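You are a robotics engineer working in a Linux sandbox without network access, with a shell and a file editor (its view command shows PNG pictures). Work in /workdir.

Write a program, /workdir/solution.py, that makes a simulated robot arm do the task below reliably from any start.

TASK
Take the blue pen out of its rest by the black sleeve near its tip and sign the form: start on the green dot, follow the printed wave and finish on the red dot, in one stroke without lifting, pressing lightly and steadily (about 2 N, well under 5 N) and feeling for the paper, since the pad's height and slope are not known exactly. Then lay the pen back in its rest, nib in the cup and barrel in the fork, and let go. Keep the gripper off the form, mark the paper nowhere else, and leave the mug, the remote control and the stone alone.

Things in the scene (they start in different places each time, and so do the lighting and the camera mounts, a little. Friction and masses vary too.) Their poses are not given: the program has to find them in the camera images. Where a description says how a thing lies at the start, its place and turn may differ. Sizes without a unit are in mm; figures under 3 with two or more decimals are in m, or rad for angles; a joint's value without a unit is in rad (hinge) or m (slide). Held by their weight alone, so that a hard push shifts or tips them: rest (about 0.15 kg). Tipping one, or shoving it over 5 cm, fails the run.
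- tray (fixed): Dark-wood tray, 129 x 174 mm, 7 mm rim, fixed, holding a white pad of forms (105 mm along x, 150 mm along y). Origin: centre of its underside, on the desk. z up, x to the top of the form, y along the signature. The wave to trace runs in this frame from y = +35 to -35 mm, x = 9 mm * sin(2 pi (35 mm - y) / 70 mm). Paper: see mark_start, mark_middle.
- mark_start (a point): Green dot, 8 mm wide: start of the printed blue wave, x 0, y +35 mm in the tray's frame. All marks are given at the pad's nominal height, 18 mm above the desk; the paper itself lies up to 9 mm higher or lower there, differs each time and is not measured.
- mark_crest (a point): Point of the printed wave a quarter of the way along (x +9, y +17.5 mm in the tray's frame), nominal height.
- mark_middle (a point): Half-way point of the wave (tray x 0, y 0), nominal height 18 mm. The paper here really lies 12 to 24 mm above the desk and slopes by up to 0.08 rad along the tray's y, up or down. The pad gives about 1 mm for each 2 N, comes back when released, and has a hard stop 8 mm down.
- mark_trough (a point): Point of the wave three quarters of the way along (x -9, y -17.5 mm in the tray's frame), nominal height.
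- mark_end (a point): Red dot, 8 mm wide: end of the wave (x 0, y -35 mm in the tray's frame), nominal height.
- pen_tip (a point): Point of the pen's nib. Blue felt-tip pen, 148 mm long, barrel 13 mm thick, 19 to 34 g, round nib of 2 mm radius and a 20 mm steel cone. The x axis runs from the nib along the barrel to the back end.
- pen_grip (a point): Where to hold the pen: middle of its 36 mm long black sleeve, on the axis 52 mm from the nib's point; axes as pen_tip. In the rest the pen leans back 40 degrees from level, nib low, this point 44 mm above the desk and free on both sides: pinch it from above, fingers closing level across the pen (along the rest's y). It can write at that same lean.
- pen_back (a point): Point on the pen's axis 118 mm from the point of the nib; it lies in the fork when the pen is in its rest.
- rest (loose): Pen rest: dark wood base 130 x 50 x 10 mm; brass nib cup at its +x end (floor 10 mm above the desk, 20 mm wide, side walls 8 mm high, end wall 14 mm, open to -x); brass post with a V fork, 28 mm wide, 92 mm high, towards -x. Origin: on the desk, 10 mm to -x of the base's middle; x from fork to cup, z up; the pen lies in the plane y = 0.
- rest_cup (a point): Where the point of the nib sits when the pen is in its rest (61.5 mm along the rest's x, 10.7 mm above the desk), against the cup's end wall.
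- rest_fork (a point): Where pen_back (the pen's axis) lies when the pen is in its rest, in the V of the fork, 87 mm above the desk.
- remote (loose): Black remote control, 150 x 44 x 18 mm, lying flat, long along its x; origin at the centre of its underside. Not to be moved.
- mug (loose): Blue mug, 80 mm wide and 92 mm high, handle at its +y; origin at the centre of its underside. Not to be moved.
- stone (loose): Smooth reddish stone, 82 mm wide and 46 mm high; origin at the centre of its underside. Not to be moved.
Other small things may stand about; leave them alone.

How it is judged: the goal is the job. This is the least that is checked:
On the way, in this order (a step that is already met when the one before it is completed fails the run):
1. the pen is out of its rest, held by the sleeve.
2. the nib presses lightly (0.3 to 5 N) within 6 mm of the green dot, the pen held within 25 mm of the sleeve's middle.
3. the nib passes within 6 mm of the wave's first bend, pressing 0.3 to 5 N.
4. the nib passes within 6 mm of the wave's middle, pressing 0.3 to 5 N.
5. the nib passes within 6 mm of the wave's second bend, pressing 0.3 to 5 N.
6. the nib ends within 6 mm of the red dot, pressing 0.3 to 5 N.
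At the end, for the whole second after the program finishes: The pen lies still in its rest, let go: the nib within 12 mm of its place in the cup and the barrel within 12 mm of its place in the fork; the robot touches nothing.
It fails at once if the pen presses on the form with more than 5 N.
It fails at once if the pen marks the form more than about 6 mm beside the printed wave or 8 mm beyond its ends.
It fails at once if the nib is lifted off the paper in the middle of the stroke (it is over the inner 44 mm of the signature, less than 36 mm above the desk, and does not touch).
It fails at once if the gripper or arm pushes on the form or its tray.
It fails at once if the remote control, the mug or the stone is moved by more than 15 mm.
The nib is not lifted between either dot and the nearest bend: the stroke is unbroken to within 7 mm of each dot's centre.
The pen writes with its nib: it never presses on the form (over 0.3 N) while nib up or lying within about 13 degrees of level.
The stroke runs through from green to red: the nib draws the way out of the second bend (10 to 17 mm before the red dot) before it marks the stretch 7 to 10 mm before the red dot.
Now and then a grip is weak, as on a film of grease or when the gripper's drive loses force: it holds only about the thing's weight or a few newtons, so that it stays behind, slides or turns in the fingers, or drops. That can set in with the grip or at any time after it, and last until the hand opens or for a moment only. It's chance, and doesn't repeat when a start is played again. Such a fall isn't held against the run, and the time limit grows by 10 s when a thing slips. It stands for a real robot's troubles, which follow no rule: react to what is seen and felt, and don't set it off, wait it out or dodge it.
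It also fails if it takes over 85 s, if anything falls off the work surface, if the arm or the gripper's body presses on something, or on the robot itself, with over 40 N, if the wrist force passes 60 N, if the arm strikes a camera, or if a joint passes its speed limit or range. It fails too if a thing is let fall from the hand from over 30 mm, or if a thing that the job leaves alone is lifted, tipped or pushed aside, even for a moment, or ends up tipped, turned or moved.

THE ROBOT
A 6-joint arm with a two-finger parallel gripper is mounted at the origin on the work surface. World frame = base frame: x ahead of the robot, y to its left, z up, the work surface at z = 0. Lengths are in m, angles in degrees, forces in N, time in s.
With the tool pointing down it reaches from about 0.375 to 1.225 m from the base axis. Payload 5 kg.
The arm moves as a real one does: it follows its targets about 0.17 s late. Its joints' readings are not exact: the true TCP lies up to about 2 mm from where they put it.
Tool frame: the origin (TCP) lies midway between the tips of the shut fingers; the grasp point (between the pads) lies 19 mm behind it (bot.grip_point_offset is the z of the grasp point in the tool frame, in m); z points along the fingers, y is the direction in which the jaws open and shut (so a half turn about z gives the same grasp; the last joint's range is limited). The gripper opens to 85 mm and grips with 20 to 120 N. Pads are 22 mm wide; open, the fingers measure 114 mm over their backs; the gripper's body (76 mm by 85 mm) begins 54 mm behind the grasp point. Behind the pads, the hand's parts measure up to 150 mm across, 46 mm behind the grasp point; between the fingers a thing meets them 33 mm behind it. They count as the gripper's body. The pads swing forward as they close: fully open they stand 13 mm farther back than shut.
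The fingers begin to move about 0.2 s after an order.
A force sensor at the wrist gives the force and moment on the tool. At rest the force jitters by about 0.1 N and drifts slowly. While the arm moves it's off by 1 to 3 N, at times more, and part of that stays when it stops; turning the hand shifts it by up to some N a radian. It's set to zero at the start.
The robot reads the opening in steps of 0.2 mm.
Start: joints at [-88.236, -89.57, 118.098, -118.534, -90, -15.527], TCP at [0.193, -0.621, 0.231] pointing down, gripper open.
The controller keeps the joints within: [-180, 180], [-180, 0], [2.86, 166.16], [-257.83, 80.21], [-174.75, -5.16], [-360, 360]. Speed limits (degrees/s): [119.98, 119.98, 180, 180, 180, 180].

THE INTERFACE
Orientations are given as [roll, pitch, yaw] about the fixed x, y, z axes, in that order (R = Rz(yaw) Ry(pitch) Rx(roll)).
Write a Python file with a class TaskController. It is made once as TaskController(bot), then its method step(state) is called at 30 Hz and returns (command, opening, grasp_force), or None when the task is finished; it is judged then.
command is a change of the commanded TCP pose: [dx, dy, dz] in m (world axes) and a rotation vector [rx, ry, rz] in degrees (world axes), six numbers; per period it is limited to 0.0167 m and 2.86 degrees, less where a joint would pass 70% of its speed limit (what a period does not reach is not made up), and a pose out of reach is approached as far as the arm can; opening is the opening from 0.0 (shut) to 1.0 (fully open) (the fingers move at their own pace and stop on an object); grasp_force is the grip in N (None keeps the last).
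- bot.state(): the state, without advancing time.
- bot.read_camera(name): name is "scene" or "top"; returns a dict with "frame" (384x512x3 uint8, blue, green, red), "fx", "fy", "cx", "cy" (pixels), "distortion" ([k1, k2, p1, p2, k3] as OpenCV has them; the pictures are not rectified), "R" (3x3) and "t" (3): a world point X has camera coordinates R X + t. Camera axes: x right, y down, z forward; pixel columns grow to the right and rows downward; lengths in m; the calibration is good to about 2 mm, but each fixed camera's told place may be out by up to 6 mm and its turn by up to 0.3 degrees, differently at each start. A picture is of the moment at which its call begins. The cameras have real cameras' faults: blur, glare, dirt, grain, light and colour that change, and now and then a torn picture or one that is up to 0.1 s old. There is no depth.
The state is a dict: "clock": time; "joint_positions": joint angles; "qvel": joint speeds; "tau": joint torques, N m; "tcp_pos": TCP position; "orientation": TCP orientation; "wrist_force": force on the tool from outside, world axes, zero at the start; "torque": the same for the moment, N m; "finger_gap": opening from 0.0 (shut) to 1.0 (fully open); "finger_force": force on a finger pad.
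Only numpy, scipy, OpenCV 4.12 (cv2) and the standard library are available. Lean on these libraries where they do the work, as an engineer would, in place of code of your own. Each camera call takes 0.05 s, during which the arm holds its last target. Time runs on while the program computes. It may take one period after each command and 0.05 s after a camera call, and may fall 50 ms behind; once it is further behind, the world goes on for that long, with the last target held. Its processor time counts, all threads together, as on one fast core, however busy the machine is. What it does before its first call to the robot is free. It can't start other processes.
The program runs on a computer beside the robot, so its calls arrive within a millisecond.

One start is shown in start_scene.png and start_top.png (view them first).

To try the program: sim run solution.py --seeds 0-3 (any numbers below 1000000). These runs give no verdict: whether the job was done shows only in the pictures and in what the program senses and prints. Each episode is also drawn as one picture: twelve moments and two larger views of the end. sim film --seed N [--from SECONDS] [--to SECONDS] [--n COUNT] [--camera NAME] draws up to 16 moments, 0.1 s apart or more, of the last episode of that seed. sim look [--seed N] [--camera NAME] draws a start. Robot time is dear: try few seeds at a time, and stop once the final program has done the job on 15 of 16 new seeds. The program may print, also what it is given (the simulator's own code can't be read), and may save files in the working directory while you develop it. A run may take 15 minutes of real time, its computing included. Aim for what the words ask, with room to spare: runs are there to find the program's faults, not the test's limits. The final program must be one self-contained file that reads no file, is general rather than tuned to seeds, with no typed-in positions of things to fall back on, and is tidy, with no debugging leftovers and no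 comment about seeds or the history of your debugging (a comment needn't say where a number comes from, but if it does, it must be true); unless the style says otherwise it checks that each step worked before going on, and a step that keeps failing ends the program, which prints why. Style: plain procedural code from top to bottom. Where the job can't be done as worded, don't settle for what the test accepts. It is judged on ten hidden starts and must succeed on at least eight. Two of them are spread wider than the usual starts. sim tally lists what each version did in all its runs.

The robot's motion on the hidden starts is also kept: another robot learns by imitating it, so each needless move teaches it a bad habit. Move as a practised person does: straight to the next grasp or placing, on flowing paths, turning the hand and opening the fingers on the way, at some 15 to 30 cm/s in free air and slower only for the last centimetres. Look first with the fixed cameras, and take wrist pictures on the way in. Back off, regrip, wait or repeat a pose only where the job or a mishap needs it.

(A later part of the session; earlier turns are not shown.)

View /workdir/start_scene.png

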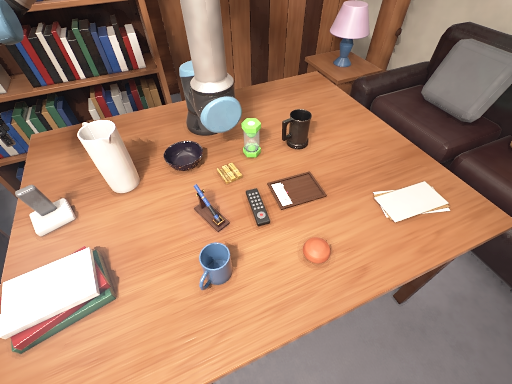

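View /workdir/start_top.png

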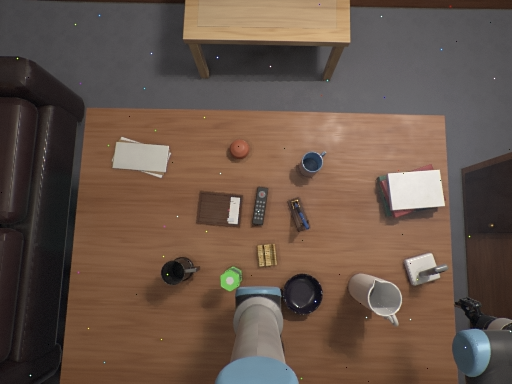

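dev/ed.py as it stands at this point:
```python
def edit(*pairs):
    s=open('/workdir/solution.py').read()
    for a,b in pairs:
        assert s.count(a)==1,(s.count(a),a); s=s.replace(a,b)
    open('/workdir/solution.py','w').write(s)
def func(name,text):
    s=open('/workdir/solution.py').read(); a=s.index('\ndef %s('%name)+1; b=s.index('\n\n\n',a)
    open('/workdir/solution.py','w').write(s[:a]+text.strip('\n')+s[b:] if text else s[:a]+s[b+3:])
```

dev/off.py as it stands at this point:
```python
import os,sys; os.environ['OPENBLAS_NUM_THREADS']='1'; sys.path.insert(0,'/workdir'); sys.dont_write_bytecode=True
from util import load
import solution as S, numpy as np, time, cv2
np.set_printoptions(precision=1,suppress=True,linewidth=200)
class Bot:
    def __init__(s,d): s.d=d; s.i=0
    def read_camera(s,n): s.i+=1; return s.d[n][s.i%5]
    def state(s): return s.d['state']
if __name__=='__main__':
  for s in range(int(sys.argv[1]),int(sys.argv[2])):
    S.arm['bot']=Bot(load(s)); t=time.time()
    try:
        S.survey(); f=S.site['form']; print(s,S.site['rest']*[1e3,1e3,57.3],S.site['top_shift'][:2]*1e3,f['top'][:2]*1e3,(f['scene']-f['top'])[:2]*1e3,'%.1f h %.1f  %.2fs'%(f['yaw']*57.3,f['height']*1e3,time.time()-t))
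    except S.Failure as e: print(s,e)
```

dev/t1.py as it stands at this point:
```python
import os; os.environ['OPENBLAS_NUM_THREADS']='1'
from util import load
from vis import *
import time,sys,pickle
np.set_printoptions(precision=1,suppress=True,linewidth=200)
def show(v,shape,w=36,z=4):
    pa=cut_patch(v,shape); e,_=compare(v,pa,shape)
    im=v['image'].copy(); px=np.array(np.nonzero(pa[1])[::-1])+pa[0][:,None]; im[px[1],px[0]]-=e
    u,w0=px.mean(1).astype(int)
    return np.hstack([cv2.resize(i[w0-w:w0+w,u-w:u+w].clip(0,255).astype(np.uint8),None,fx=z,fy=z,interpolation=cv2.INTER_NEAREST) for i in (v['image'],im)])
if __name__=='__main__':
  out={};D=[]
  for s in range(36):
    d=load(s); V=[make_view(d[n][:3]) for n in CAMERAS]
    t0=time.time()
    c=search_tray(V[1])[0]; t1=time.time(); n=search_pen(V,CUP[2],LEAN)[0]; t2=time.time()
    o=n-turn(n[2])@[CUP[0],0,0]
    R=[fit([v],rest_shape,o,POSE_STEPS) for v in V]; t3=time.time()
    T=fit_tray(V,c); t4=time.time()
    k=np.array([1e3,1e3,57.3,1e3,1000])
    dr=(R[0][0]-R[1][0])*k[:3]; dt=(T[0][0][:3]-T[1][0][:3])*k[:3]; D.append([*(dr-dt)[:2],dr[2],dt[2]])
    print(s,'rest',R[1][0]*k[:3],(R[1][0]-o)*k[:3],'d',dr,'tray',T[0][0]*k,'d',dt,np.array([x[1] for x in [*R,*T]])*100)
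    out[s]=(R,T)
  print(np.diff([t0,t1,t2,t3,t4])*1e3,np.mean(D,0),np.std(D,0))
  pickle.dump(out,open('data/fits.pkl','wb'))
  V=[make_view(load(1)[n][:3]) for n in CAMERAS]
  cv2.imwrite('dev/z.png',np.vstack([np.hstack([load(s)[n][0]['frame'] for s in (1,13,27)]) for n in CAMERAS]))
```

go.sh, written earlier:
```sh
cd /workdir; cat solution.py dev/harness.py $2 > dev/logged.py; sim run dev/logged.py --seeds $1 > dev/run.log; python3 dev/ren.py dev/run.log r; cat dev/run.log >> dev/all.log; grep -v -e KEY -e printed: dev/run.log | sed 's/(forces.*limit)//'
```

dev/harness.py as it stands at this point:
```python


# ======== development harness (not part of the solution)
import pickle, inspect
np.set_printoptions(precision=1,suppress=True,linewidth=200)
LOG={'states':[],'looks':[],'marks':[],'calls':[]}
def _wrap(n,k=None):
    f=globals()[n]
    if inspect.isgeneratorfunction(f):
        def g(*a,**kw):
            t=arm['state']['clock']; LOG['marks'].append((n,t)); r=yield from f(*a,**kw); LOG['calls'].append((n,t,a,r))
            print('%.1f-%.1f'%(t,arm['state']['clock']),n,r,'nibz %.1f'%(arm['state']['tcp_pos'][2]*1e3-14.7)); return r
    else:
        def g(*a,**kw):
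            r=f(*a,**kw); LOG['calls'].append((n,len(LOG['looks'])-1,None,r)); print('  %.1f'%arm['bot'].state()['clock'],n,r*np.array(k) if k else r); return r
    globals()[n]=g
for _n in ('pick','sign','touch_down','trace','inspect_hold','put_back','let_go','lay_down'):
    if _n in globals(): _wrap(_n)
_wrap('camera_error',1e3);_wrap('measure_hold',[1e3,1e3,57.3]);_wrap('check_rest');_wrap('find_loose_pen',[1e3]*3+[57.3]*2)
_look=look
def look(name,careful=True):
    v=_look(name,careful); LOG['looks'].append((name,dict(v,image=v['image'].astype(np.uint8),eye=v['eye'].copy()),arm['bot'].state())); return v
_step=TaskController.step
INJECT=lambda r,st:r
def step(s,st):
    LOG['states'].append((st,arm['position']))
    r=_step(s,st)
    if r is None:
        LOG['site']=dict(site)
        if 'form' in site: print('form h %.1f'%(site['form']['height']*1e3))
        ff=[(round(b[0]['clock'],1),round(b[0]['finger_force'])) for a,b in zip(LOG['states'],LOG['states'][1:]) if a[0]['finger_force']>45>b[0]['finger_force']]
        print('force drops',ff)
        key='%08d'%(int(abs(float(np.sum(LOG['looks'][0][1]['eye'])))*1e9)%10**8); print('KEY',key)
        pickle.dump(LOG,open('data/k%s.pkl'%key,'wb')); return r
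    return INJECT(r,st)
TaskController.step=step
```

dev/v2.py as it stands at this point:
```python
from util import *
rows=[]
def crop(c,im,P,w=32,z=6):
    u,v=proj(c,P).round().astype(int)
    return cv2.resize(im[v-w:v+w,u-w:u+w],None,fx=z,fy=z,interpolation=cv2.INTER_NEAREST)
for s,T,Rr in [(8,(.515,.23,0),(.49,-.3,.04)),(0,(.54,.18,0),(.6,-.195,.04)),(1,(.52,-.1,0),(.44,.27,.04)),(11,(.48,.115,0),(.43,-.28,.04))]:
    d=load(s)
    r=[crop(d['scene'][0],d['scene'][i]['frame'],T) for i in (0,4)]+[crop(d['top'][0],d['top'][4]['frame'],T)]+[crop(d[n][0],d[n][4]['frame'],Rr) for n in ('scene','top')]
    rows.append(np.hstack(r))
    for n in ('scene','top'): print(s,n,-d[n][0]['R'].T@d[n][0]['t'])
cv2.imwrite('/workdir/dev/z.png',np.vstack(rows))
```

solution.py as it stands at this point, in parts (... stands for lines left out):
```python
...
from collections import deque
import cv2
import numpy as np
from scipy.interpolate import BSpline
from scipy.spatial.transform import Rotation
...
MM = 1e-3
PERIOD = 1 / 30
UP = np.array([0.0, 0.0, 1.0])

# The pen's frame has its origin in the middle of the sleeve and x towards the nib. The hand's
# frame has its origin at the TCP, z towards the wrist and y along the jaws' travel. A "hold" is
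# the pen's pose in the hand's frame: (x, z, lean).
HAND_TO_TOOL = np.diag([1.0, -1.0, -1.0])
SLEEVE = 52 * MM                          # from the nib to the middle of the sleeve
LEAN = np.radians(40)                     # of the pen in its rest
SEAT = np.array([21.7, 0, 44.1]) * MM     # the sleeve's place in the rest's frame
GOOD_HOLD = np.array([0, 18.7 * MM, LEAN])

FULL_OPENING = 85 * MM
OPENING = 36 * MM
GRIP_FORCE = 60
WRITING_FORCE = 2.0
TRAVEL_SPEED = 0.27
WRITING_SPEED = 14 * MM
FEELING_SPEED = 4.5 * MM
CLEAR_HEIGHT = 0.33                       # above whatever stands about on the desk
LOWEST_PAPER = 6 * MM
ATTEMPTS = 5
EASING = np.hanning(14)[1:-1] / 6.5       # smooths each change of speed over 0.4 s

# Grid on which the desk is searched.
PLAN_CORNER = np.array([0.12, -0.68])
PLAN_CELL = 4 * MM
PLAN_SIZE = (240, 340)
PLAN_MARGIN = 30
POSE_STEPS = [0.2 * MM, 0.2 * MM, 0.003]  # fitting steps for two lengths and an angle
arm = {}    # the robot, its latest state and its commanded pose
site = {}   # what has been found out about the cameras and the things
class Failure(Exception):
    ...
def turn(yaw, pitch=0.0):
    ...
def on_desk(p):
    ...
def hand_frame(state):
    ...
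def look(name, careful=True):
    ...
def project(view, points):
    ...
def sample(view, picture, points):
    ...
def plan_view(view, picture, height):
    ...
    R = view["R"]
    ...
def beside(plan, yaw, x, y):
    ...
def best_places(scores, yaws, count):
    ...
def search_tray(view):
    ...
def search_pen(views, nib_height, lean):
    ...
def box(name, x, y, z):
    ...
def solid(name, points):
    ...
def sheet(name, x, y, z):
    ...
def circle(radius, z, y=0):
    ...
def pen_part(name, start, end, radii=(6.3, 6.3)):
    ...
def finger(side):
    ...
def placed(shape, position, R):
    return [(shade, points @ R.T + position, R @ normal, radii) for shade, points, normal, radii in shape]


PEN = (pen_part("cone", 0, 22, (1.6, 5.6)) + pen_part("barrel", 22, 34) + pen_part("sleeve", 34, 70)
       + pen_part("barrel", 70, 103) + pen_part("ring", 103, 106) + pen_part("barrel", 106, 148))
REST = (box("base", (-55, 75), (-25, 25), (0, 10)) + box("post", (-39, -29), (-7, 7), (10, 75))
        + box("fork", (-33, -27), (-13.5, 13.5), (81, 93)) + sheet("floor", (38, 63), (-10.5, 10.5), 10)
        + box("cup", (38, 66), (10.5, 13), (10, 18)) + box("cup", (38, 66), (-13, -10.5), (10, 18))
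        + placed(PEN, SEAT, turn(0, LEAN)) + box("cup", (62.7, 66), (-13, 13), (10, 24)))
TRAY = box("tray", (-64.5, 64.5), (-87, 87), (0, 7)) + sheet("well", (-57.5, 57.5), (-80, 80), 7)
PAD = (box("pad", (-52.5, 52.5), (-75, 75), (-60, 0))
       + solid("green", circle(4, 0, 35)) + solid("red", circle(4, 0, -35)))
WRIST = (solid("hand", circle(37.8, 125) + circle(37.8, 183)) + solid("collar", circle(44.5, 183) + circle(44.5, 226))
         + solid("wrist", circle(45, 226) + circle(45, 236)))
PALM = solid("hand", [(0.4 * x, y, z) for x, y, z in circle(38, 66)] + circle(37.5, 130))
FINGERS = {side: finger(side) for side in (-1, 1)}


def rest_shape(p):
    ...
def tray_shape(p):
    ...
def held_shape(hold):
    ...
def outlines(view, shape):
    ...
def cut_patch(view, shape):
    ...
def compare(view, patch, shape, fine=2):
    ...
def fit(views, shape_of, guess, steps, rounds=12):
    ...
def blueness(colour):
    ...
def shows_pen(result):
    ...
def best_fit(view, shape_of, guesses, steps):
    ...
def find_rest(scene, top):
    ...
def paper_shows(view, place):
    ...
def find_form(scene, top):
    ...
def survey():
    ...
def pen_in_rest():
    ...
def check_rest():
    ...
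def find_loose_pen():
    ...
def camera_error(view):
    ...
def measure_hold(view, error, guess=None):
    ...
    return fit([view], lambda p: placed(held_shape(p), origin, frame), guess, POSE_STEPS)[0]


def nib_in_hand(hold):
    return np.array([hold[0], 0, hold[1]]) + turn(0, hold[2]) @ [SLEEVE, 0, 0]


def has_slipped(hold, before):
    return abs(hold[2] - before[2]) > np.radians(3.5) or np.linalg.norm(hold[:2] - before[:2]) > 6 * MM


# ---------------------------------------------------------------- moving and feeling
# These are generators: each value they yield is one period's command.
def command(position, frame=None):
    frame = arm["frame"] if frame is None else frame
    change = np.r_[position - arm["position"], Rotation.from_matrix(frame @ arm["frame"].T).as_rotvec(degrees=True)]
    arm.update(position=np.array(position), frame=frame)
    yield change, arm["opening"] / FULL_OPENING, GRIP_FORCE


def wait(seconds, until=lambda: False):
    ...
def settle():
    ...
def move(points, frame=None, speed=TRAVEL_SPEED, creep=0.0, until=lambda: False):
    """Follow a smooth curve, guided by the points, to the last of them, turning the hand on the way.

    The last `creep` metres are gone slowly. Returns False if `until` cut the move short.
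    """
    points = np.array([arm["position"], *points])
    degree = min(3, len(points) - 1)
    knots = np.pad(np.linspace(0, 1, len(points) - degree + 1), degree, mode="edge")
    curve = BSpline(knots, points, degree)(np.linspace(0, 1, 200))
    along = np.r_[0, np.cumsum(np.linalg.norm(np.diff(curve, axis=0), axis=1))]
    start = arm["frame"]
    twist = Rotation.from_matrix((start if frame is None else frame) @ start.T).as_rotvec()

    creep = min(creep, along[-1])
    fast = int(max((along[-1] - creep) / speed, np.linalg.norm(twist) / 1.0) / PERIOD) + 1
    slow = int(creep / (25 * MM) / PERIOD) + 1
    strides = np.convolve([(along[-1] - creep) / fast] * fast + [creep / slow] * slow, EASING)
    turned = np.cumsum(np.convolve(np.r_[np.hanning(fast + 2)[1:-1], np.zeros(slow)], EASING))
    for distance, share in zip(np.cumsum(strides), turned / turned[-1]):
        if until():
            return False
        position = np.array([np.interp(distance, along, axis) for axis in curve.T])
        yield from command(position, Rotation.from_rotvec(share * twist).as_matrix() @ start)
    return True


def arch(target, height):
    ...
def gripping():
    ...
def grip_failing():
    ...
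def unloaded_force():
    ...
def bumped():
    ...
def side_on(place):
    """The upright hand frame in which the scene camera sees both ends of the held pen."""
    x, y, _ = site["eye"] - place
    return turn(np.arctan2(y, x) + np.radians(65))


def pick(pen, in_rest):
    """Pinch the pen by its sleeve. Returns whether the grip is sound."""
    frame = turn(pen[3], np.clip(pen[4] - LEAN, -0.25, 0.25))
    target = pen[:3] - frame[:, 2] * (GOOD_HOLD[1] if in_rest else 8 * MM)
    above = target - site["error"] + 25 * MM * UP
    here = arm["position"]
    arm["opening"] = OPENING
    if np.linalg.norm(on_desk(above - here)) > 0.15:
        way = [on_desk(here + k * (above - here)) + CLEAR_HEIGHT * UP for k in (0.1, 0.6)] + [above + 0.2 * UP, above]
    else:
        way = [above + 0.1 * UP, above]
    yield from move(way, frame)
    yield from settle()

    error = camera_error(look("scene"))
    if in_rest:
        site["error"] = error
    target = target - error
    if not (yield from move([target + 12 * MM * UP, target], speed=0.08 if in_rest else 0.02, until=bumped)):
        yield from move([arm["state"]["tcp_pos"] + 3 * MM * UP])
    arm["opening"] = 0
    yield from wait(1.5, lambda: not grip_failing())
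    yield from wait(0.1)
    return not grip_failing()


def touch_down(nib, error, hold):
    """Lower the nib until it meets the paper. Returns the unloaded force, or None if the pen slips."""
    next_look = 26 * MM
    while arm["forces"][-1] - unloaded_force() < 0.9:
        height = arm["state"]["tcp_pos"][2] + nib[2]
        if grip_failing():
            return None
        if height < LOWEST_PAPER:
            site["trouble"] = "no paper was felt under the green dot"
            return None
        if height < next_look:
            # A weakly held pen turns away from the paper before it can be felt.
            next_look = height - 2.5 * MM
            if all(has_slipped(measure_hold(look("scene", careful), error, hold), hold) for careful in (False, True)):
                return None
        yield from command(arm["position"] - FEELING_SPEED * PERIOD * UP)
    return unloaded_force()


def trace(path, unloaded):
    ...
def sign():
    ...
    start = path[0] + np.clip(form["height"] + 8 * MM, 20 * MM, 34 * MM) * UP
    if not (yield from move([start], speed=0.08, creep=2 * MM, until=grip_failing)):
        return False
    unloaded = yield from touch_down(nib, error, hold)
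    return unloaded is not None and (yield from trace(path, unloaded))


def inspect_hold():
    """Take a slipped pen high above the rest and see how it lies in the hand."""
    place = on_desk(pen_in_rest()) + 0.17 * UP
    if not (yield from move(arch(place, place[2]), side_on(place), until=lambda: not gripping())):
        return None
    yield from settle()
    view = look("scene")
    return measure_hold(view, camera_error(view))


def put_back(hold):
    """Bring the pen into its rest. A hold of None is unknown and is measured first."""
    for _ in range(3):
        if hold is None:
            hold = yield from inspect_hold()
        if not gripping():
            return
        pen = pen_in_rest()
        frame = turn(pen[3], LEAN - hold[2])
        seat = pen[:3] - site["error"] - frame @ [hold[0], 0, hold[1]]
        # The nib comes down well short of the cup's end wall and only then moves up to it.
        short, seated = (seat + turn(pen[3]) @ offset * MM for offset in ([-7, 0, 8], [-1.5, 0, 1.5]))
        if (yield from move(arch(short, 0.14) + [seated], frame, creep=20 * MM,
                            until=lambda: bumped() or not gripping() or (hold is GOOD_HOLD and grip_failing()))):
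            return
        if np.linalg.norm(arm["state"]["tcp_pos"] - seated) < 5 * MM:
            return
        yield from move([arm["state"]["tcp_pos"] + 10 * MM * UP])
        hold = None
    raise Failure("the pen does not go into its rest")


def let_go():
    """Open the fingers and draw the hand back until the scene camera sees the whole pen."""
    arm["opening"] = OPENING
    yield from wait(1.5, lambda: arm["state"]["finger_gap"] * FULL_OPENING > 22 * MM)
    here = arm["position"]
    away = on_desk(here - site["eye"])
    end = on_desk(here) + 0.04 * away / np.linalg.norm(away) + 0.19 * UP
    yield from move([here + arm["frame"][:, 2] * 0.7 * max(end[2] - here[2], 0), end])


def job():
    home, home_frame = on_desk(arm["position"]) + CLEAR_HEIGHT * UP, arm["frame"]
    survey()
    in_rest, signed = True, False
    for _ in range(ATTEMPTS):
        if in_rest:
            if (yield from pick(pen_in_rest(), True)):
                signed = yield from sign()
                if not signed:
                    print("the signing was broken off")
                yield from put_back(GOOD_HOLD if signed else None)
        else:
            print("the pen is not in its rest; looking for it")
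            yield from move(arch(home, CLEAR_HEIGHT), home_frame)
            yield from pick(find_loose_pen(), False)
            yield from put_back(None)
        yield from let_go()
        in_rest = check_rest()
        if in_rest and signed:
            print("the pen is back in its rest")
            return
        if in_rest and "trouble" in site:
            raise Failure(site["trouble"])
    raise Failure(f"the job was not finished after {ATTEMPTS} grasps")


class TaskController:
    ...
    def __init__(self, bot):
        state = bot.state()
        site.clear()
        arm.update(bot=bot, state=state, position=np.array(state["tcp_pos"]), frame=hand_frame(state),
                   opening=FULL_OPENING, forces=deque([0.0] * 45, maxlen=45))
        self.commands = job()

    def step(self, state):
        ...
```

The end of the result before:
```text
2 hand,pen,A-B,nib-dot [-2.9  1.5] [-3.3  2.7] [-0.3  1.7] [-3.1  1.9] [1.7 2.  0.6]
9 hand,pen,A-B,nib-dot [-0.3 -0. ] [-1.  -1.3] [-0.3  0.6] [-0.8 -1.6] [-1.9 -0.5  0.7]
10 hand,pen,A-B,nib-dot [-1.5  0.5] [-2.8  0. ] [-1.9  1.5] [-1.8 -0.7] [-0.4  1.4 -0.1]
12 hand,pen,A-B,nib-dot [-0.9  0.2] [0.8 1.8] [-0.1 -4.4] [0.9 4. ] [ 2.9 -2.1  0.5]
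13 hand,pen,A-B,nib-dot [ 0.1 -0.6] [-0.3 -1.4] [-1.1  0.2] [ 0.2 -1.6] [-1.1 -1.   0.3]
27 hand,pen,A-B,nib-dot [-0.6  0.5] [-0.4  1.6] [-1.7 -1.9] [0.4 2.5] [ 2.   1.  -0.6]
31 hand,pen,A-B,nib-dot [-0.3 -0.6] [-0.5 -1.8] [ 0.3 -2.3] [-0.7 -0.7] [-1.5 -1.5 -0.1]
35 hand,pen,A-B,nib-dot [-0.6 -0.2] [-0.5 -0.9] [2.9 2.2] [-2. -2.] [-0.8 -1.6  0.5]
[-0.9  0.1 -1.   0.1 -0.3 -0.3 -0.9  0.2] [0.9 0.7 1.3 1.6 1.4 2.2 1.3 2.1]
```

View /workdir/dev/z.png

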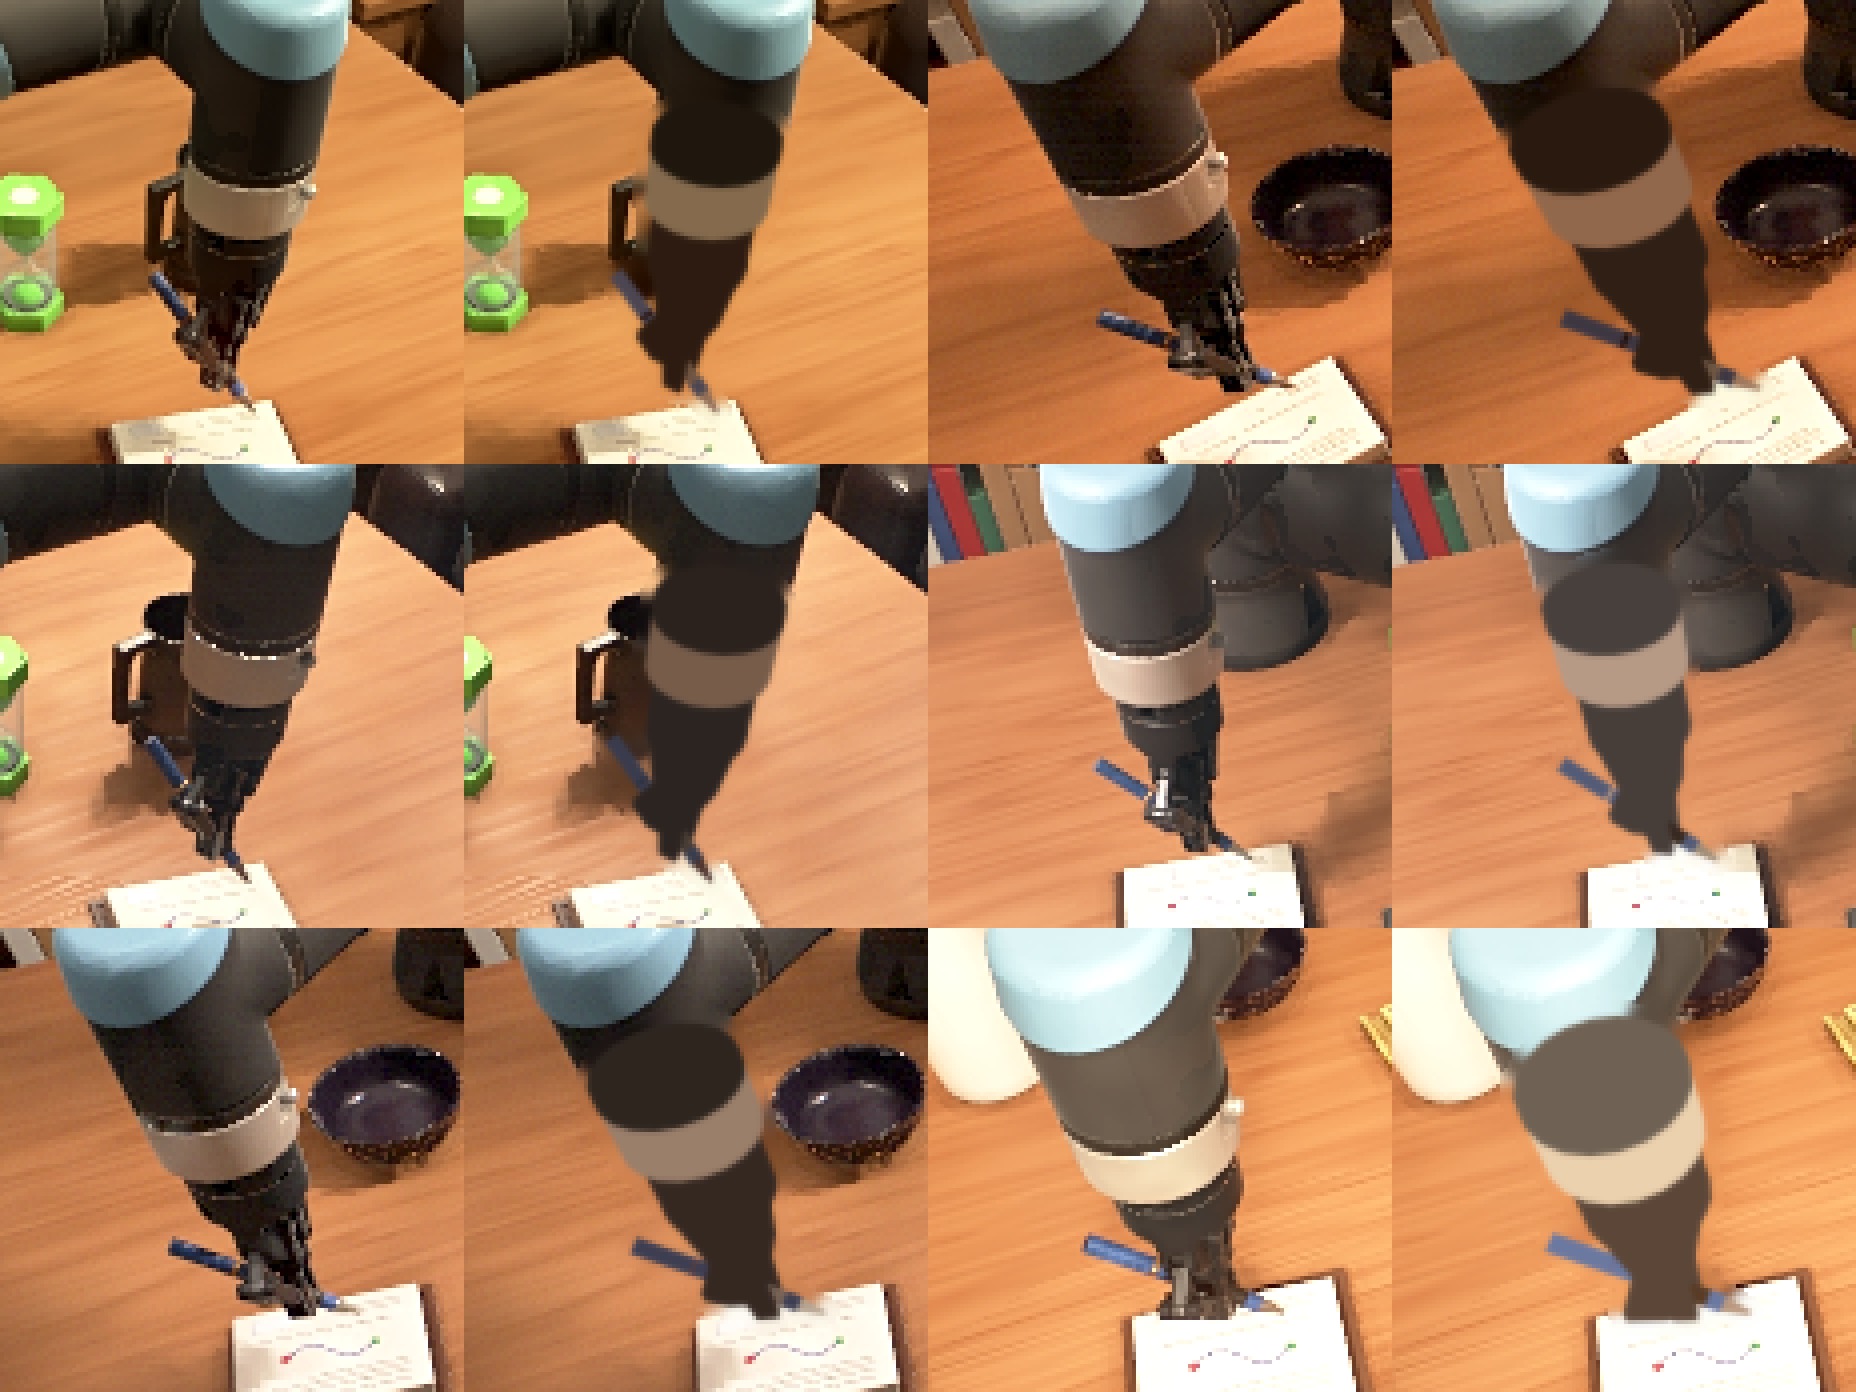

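```bash
cd /workdir/dev; python3 - <<'E'
from ed import *
func('measure_hold','''
def search_hold(view, origin, frame):
    """The hold that best puts the barrel, and nothing beyond it, on blue pixels."""
    stations = SLEEVE - np.array([26, 30, 114, 124, 134, 143, 14, 42, 155]) * MM
    weights = np.array([1, 1, 1, 1, 1, 1, -0.5, -0.5, -1])
    holds = np.array([GOOD_HOLD + [x * MM, z * MM, np.radians(a)]
                      for x in range(-20, 21, 4) for z in range(-32, 13, 4) for a in range(-138, 31, 3)])
    x, z, lean = holds.T[:, :, None]
    spots = np.dstack([x + stations * np.cos(lean), 0 * x * stations, z - stations * np.sin(lean)])
    blue = blueness(cv2.GaussianBlur(view["image"], (0, 0), 0.8)).clip(0)
    return holds[np.argmax(sample(view, blue, spots @ frame.T + origin) @ weights)]


def measure_hold(view):
    """The pen's pose in a hand that stands side-on to the scene camera, and the camera's error there."""
    state = arm["bot"].state()
    tcp, frame, error = state["tcp_pos"], hand_frame(state), camera_error(view)
    results = [fit([view], lambda p: placed(held_shape(p) + WRIST, tcp + on_desk(p[3:]), frame),
                   np.r_[guess, error[:2]], POSE_STEPS + [0.3 * MM] * 2, rounds=6)
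               for guess in (GOOD_HOLD, search_hold(view, tcp + error, frame))]
    best = max(results, key=lambda result: result[1] + blueness(result[2]["barrel"]))[0]
    return best[:3], on_desk(best[3:])


def pen_has_turned(view, hold, error):
    """A quick check of the pen's lean in the hand against the one measured before."""
    state = arm["bot"].state()
    origin, frame = state["tcp_pos"] + error, hand_frame(state)
    now = fit([view], lambda p: placed(held_shape(p), origin, frame), hold, POSE_STEPS, rounds=4)[0]
    return abs(now[2] - hold[2]) > SLIP_ANGLE
''')
func('has_slipped','''
def clear_spot():
    """A bare place on the desk, near the rest and within easy reach."""
    plan = plan_view(site["top"], cv2.medianBlur(site["top"]["image"], 5), 0)
    bare = cv2.Canny(plan.astype(np.uint8), 40, 80) == 0
    room = cv2.distanceTransform(bare.astype(np.uint8), cv2.DIST_L2, 5) * PLAN_CELL
    spots = PLAN_CORNER + np.dstack(np.indices(room.shape)[::-1]) * PLAN_CELL
    detour = np.linalg.norm(spots - site["rest"][:2], axis=2)
    usable = (detour < 0.35) & (abs(np.linalg.norm(spots, axis=2) - 0.65) < 0.17)
    return on_desk(spots[usable][np.argmax((np.minimum(room, 0.12) - 0.05 * detour)[usable])])
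''')
func('sign','''
def aim(hold, error):
    """Where the form's centre lies for the nib, from how the scene camera sees the two now."""
    state = arm["bot"].state()
    frame = hand_frame(state)
    nib = state["tcp_pos"] + frame @ nib_in_hand(GOOD_HOLD)
    ray = state["tcp_pos"] + error + frame @ nib_in_hand(hold) - site["eye"]
    seen = site["eye"] + ray * (nib[2] - site["eye"][2]) / ray[2]
    centre = site["form"]["scene"] - (seen - nib)
    # Along its line of sight the scene camera is less sure, so there the top camera has a say.
    sight = on_desk(ray) / np.linalg.norm(ray[:2])
    return centre + 0.4 * sight * (sight @ (site["form"]["top"] - site["error"] - centre))


def sign():
    """Carry the pen to the form and draw the wave. Returns whether that worked."""
    form = site["form"]
    wave = np.array([(9 * np.sin(2 * np.pi * s), 35 - 70 * s, 0) for s in np.linspace(0, 1, 100)]) * MM
    wave = wave @ turn(form["yaw"]).T
    frame = turn(side_on(form["top"]))
    nib = frame @ nib_in_hand(GOOD_HOLD)
    above = form["top"] - site["error"] + wave[0] + 65 * MM * UP - nib
    if not (yield from move(arch(above, CARRY_HEIGHT), frame, until=grip_failing)):
        return False
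    yield from settle()

    hold, error = measure_hold(look("scene"))
    if abs(hold[2] - LEAN) > SLIP_ANGLE or np.linalg.norm((hold - GOOD_HOLD)[:2]) > SLIP_SHIFT:
        return False
    path = aim(hold, error) + wave - nib
    start = path[0] + np.clip(form["height"] + 10 * MM, 24 * MM, 33 * MM) * UP
    if not (yield from move([start], speed=0.08, creep=2 * MM, until=grip_failing)):
        return False
    unloaded = yield from touch_down(nib, hold, error)
    return unloaded is not None and (yield from trace(path, unloaded))
''')
func('inspect_hold','''
def inspect_hold():
    """Take a slipped pen high above the rest and see how it lies in the hand."""
    place = on_desk(pen_in_rest()) + HANGING_HEIGHT * UP
    yield from move(arch(place, place[2]), turn(side_on(place)), until=lambda: not gripping())
    yield from settle()
    return measure_hold(look("scene"))[0] if gripping() else None


def lay_down(hold):
    """Lay a pen that hangs nib up on the desk: stand its back end there and swing it flat."""
    yaw = site["rest"][2]
    frame = turn(yaw, min(-hold[2], 0.5))
    pivot = frame[:, 2] * GOOD_HOLD[1]
    back = frame @ (nib_in_hand(hold) - turn(0, hold[2]) @ [PEN_LENGTH, 0, 0]) - pivot
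    foot = clear_spot() + turn(yaw) @ [-PEN_LENGTH / 2, 0, 6 * MM]
    end = on_desk(foot + turn(yaw) @ [np.linalg.norm(back), 0, 0] - pivot) + 10 * MM * UP
    start = foot - back - pivot + 8 * MM * UP
    start[2] = max(start[2], end[2] + 8 * MM)
    if (yield from move(arch(start, HANGING_HEIGHT), frame, until=lambda: not gripping())):
        arm["grip"] = LIGHT_GRIP
        yield from move([on_desk(end) + start[2] * UP, end], speed=0.06, until=lambda: bumped(10) or not gripping())
''')
func('put_back','''
def put_back(slipped):
    """Bring the pen into its rest, or onto the desk if it has turned too far in the hand for that."""
    pen = pen_in_rest()
    seat = pen[:3] - site["error"]

    def at_rest():
        return np.linalg.norm(arm["state"]["tcp_pos"] + GOOD_HOLD[1] * UP - seat) < 20 * MM

    def interrupted():
        return bumped() or not gripping() or (not slipped and grip_failing() and not at_rest())

    slipped = slipped and not at_rest()
    for _ in range(3):
        hold = (yield from inspect_hold()) if slipped else GOOD_HOLD
        if not gripping():
            return
        if hold[2] < 0:
            yield from lay_down(hold)
            return
        frame = turn(pen[3], LEAN - hold[2])
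        # The nib comes down well short of the cup's end wall and only then moves up to it.
        short, seated = (seat - frame @ [hold[0], 0, hold[1]] + turn(pen[3]) @ offset * MM
                         for offset in ([-8, 0, 9], [-1.5, 0, 1.5]))
        way = [seated] if at_rest() else arch(short, CARRY_HEIGHT) + [seated]
        arrived = yield from move(way, frame, creep=20 * MM, until=interrupted)
        if arrived or np.linalg.norm(arm["state"]["tcp_pos"] - seated) < 7 * MM:
            return
        yield from move([arm["state"]["tcp_pos"] + 10 * MM * UP])
        slipped = True
    raise Failure("the pen does not go into its rest")
''')
func('let_go','''
def let_go():
    """Open the fingers and draw the hand back, upright, until the scene camera sees the whole pen."""
    arm["opening"] = OPENING
    yield from wait(1.5, lambda: arm["state"]["finger_gap"] * FULL_OPENING > 22 * MM)
    here, frame = arm["position"], arm["frame"]
    away = on_desk(here - site["eye"])
    end = on_desk(here) + 0.04 * away / np.linalg.norm(away) + 0.19 * UP
    yield from move([here + frame[:, 2] * 0.7 * max(end[2] - here[2], 0), end],
                    turn(np.arctan2(frame[1, 0], frame[0, 0])))
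''')
func('bumped','''
def bumped(limit=2.5):
    """Whether something pushes up on the tool. The sensor is noisier at speed."""
    return arm["forces"][-1] - unloaded_force() > limit + 12 * arm["speed"]
''')
edit(('The upright hand frame in which','The hand\'s yaw at which'),("return turn(np.arctan2(y, x) + np.radians(65))","return np.arctan2(y, x) + np.radians(65)"),
("def touch_down(nib, error, hold)","def touch_down(nib, hold, error)"),
('has_slipped(measure_hold(look("scene", careful), error, hold), hold)','pen_has_turned(look("scene", careful), hold, error)'),
("put_back(GOOD_HOLD if signed else None)","put_back(slipped=not signed)"),("put_back(None)","put_back(slipped=True)"),
("FULL_OPENING, GRIP_FORCE\n",'FULL_OPENING, arm["grip"]\n'),('    arm["opening"] = 0\n','    arm.update(opening=0, grip=GRIP_FORCE)\n'),
("opening=FULL_OPENING, forces","opening=FULL_OPENING, grip=GRIP_FORCE, forces"),
("GRIP_FORCE = 60\n","GRIP_FORCE = 60\nLIGHT_GRIP = 20                           # lets the pen pivot between the pads\n"),
("LOWEST_PAPER =","CARRY_HEIGHT = 0.14\nHANGING_HEIGHT = 0.21                     # a pen hanging from the fingers clears the fork\nLOWEST_PAPER ="),
("SLEEVE = 52","PEN_LENGTH = 148 * MM\nSLEEVE = 52"),
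("LEAN])\n\nFULL","LEAN])\nSLIP_ANGLE = np.radians(3)\nSLIP_SHIFT = 7 * MM\n\nFULL"),
("np.linalg.norm(twist) / 1.0)","np.linalg.norm(twist) / TURNING_SPEED)"),("np.r_[np.hanning(fast + 2)[1:-1], ","np.r_[np.hanning(fast + 2)[1:-1] ** 0.5, "),
("WRITING_SPEED = ","TURNING_SPEED = 0.85                      # rad/s, averaged over a move\nWRITING_SPEED = "),
("circle(37.8, 183)) + solid(\"collar\", circle(44.5, 183) + circle(44.5, 226))","circle(37.8, 182)) + solid(\"collar\", circle(44.5, 182) + circle(44.5, 226))"))
h=open('harness.py').read()
h=h.replace("_wrap('measure_hold',[1e3,1e3,57.3])","_wrap('measure_hold',[[1e3,1e3,57.3],[1e3]*3]);_wrap('aim',1e3);_wrap('clear_spot',1e3)").replace("r*np.array(k) if k","np.ravel(r*np.array(k)) if k")
h=h.replace("_step=Task","""_trace=trace
def trace(path,u):
    LOG['start']=len(LOG['looks']); look('scene',False)
    r=yield from _trace(path,u)
    LOG['end']=len(LOG['looks']); LOG['path']=path; look('scene',False); return r
_step=Task""").replace("    LOG['start']=len(LOG['looks']); look('scene',False)\n","")
open('harness.py','w').write(h)
E
cd ..; cat > dev/ends.py <<'E'
from off import *
from solution import *
T=[]
for s in eval(sys.argv[1]):
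    try: L=load(s,'r'); _,v,st=L['looks'][L['end']]
    except Exception: continue
    nib=st['tcp_pos']+hand_frame(st)@nib_in_hand(GOOD_HOLD); f=L['site']['form']
    u,w=project(v,np.array([f['scene']+turn(f['yaw'])@[0,-.035,nib[2]]]))[0].round().astype(int)
    c=lambda im,u,w,n:cv2.resize(im[w-n:w+n,u-n:u+n],(200,200),interpolation=cv2.INTER_CUBIC)
    a,b=c(L['looks'][0][1]['image'],u,w,10),c(v['image'],u,w,10)
    red=cv2.GaussianBlur(a[...,2].astype(np.float32)-a[...,1],(0,0),8); y,x=np.unravel_index(red.argmax(),red.shape)
    r=6e-3*265.7/(v['R']@(nib-v['eye']))[2]*10
    for i in (a,b): cv2.circle(i,(int(x),int(y)),int(r),(0,200,0),1)
    cv2.putText(a,str(s),(3,20),0,.7,(0,0,0),2)
    u,w=project(v,np.array([on_desk(L['site']['rest'])+.045*UP]))[0].astype(int)
    T.append(np.hstack([a,b,c(L['looks'][-1][1]['image'],u,w,30)]))
T+=[T[0]*0]*(-len(T)%3)
cv2.imwrite('/workdir/dev/z.png',np.vstack([np.hstack(T[i:i+3]) for i in range(0,len(T),3)]))
E
bash dev/go.sh 40-51 | grep -v -e camera_error -e drawn -e let_go -e 'sign True' -e 'trace True' -e 'check_rest True' -e ' aim'; python3 dev/ends.py 'range(40,52)'
```

View /workdir/dev/z.png

```text
seed 40: ran (29.27 s, 1.64 s of it while the program computed)
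  peaks : {'wrist_N': 2.54, 'joint_speed': 0.55}
    0.0-7.5 pick True nibz 10.7
    7.5-7.7 sign False nibz 11.1
    the signing was broken off
    7.7-8.3 put_back None nibz 13.0
    9.6-12.3 pick True nibz 10.7
      15.1 measure_hold [-2.2 17.5 39.8 -0.4  4.4  0. ]
    15.9-16.9 touch_down -0.20330998165388237 nibz 29.6
    signed, pressing 2.0 N (1.0 to 2.7 N)
    23.0-26.4 put_back None nibz 13.0
    the pen is back in its rest
    form h 27.3
    force drops [(7.6, 31), (26.7, 0)]
seed 41: ran (22.77 s, 1.4 s of it while the program computed)
  peaks : {'wrist_N': 2.31, 'joint_speed': 0.25}
    0.0-6.4 pick True nibz 10.7
      9.1 measure_hold [-2.2 18.8 40.5 -3.6  5.8  0. ]
    10.0-10.9 touch_down -0.23894819721393573 nibz 29.4
    signed, pressing 2.0 N (1.2 to 2.7 N)
    17.0-20.0 put_back None nibz 13.0
    the pen is back in its rest
    form h 29.2
    force drops [(20.2, 0)]
seed 42: ran (5.67 s, 3.47 s of it while the program computed)
  peaks : {'wrist_N': 0.03, 'joint_speed': 0.0}
    stopped: there is no paper to sign: the tray shows bare wood where the wave should be
    force drops []
seed 43: ran (5.58 s, 3.38 s of it while the program computed)
  peaks : {'wrist_N': 0.03, 'joint_speed': 0.0}
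    stopped: there is no paper to sign: the tray shows bare wood where the wave should be
    force drops []
seed 44: ran (22.82 s, 1.49 s of it while the program computed)
  peaks : {'wrist_N': 2.31, 'joint_speed': 0.29}
    0.0-6.1 pick True nibz 10.8
      9.0 measure_hold [-0.4 17.7 39.7  2.8 -0.8  0. ]
    9.9-10.8 touch_down -0.25012106469209466 nibz 29.4
    signed, pressing 2.0 N (1.1 to 2.7 N)
    16.9-20.0 put_back None nibz 13.0
    the pen is back in its rest
    form h 29.1
    force drops [(20.3, 0)]
seed 45: ran (22.58 s, 1.78 s of it while the program computed)
  peaks : {'wrist_N': 2.19, 'joint_speed': 0.23}
    0.0-6.7 pick True nibz 10.7
      9.1 measure_hold [-3.2 15.4 40.  -9.3  3.6  0. ]
    10.0-11.0 touch_down -0.24794805883937135 nibz 29.3
    signed, pressing 2.0 N (1.1 to 2.5 N)
    17.1-19.7 put_back None nibz 13.0
    the pen is back in its rest
    form h 28.9
    force drops [(19.9, 0)]
seed 46: ran (23.67 s, 1.57 s of it while the program computed)
  peaks : {'wrist_N': 2.21, 'joint_speed': 0.22}
    0.0-6.7 pick True nibz 10.7
      9.7 measure_hold [ 0.3 19.8 39.9  3.4 -0.4  0. ]
    10.6-11.6 touch_down -0.34029972922021745 nibz 29.3
    signed, pressing 2.0 N (1.2 to 2.7 N)
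    17.7-20.9 put_back None nibz 12.9
    the pen is back in its rest
    form h 27.7
    force drops [(21.1, 0)]
seed 47: ran (23.02 s, 1.48 s of it while the program computed)
  peaks : {'wrist_N': 2.34, 'joint_speed': 0.31}
    0.0-6.6 pick True nibz 10.8
      9.3 measure_hold [-0.6 17.5 40.2 -3.1 -1.5  0. ]
    10.2-11.2 touch_down -0.4999881337194576 nibz 29.6
    signed, pressing 2.0 N (1.1 to 2.6 N)
    17.3-20.2 put_back None nibz 13.0
    the pen is back in its rest
    form h 27.8
    force drops [(20.5, 0)]
seed 48: ran (25.65 s, 1.72 s of it while the program computed)
  peaks : {'wrist_N': 2.27, 'joint_speed': 0.28}
    0.0-6.4 pick True nibz 10.7
      9.6 measure_hold [ 1.3 16.9 40.3  1.9 -3.4  0. ]
    10.5-12.7 touch_down -0.22091392197501303 nibz 22.7
    signed, pressing 1.8 N (1.2 to 2.5 N)
    19.4-22.8 put_back None nibz 13.0
    the pen is back in its rest
    form h 21.5
    force drops [(23.1, 0)]
seed 49: ran (25.8 s, 1.33 s of it while the program computed)
  peaks : {'wrist_N': 2.31, 'joint_speed': 0.24}
    0.0-5.9 pick True nibz 10.8
      9.3 measure_hold [-1.7 20.4 40.  -2.9  2.1  0. ]
    10.2-12.4 touch_down -0.3318552933351525 nibz 21.1
    signed, pressing 1.9 N (1.3 to 2.7 N)
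    19.4-23.0 put_back None nibz 13.0
    the pen is back in its rest
    form h 20.0
    force drops [(23.2, 0)]
seed 50: ran (23.49 s, 1.76 s of it while the program computed)
  peaks : {'wrist_N': 2.53, 'joint_speed': 0.24}
    0.0-6.3 pick True nibz 10.8
      9.4 measure_hold [-1.6 19.  40.4  0.   2.9  0. ]
    10.3-11.2 touch_down -0.28862033317337205 nibz 29.4
    signed, pressing 2.0 N (1.1 to 2.6 N)
    17.4-20.7 put_back None nibz 13.0
    the pen is back in its rest
    form h 27.2
    force drops [(20.9, 0)]
seed 51: ran (36.94 s, 2.16 s of it while the program computed)
  peaks : {'wrist_N': 25.89, 'joint_speed': 0.41}
    0.0-7.7 pick True nibz 10.7
      10.3 measure_hold [-1.  18.5 39.8 -5.9 -4.3  0. ]
    11.3-11.3 touch_down 0.25420325990950576 nibz 26.5
    11.3-11.8 trace False nibz 29.7
    7.7-11.8 sign False nibz 29.7
    the signing was broken off
      14.7 measure_hold [-0.9 20.  40.6 -5.7 -4.5  0. ]
    11.8-14.3 inspect_hold [-0.   0.   0.7] nibz 195.3
    11.8-16.5 put_back None nibz 11.8
    17.9-20.5 pick True nibz 10.7
      23.2 measure_hold [-1.6 18.5 40.1 -5.9 -4.2  0. ]
    24.2-24.2 touch_down 0.07026633308800917 nibz 26.5
    signed, pressing 2.4 N (0.0 to 25.4 N)
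    30.8-34.1 put_back None nibz 13.0
    the pen is back in its rest
    form h 4.4
    force drops [(16.7, 0), (34.3, 0)]
12 run
```

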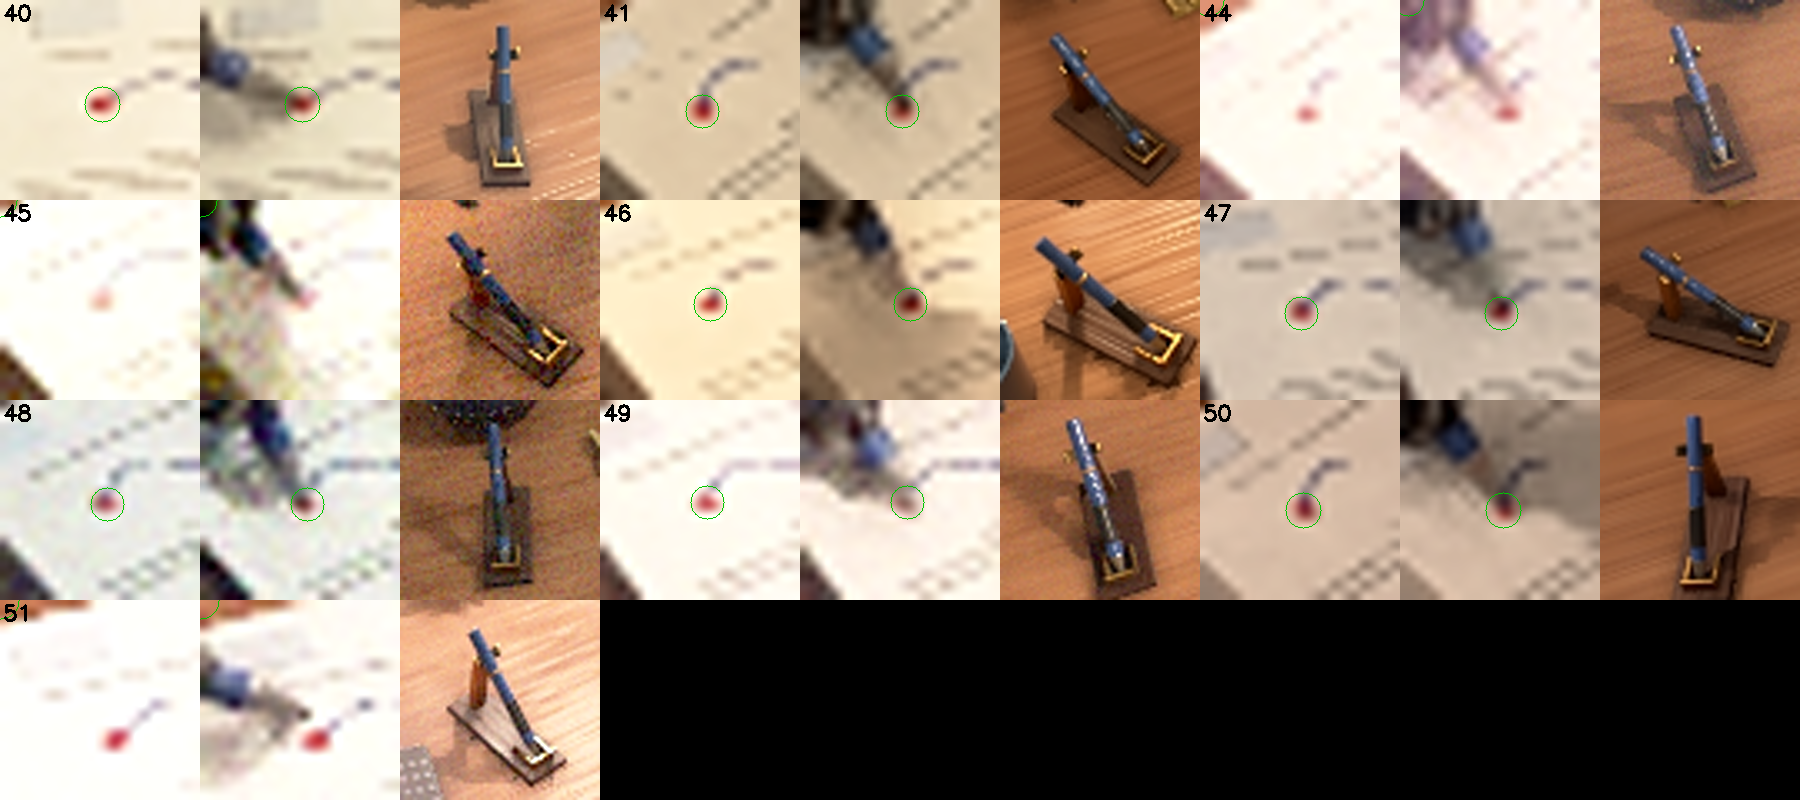

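```bash
cd /workdir; cat > dev/a7.py <<'E'
from off import *
from solution import *
import t1
def views(s):
    L=load(s,'r'); V=[dict(l[1],image=l[1]['image'].astype(np.float32)) for l in L['looks'][:2]]; return L,V
rows=[]
for s in (51,42,43):
    L,(sc,top)=views(s); rest,sh=find_rest(sc,top); top['eye']=top['eye']+sh; pl=search_tray(top); print(s,sh*1e3,pl*1e3)
    r=[]
    for d in (-8,0,8):
        p,q,c=fit([sc],tray_shape,np.r_[pl+turn(pl[2])@[d*MM,0,0],.024,0,.0005],POSE_STEPS+[.0003,.004,.0001]); print(p*1e3,q)
        r.append(t1.show(sc,tray_shape(p),40,4))
    rows.append(np.hstack(r))
cv2.imwrite('dev/z.png',np.vstack(rows))
E
python3 dev/a7.py
```

View /workdir/dev/z.png

```text
51 [ -9.3 -10.2   0. ] [ 532.  -224.  -174.5]
[ 519.3 -222.4 -173.3    6.2  -51.9    2.9] 0.9641873663981182
[ 532.8 -223.4 -171.4   25.4  -50.     0.9] 0.9395223864674211
[ 534.4 -223.4 -168.5   27.6  -53.7    0.7] 0.9403928907563417
42 [0.8 1.2 0. ] [544.  196.  104.7]
[547.1 195.6 121.8  29.9 -60.2  -2.2] 0.9665011218542461
[547.1 195.6 121.9  29.5 -57.1  -2. ] 0.9664933624963503
[547.1 195.6 121.8  28.2 -52.7  -1.3] 0.9664749317458396
43 [-1.1  2.3  0. ] [532.  172.  174.5]
[ 533.5  174.2  214.2   37.4 -265.9   -0.8] 0.6873073655303408
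[ 533.5  174.2  213.7   35.9 -272.7   -0.7] 0.6781803524385919
[ 539.3  174.8  215.5   41.6 -210.5   -2.3] 0.7149396407176405
```

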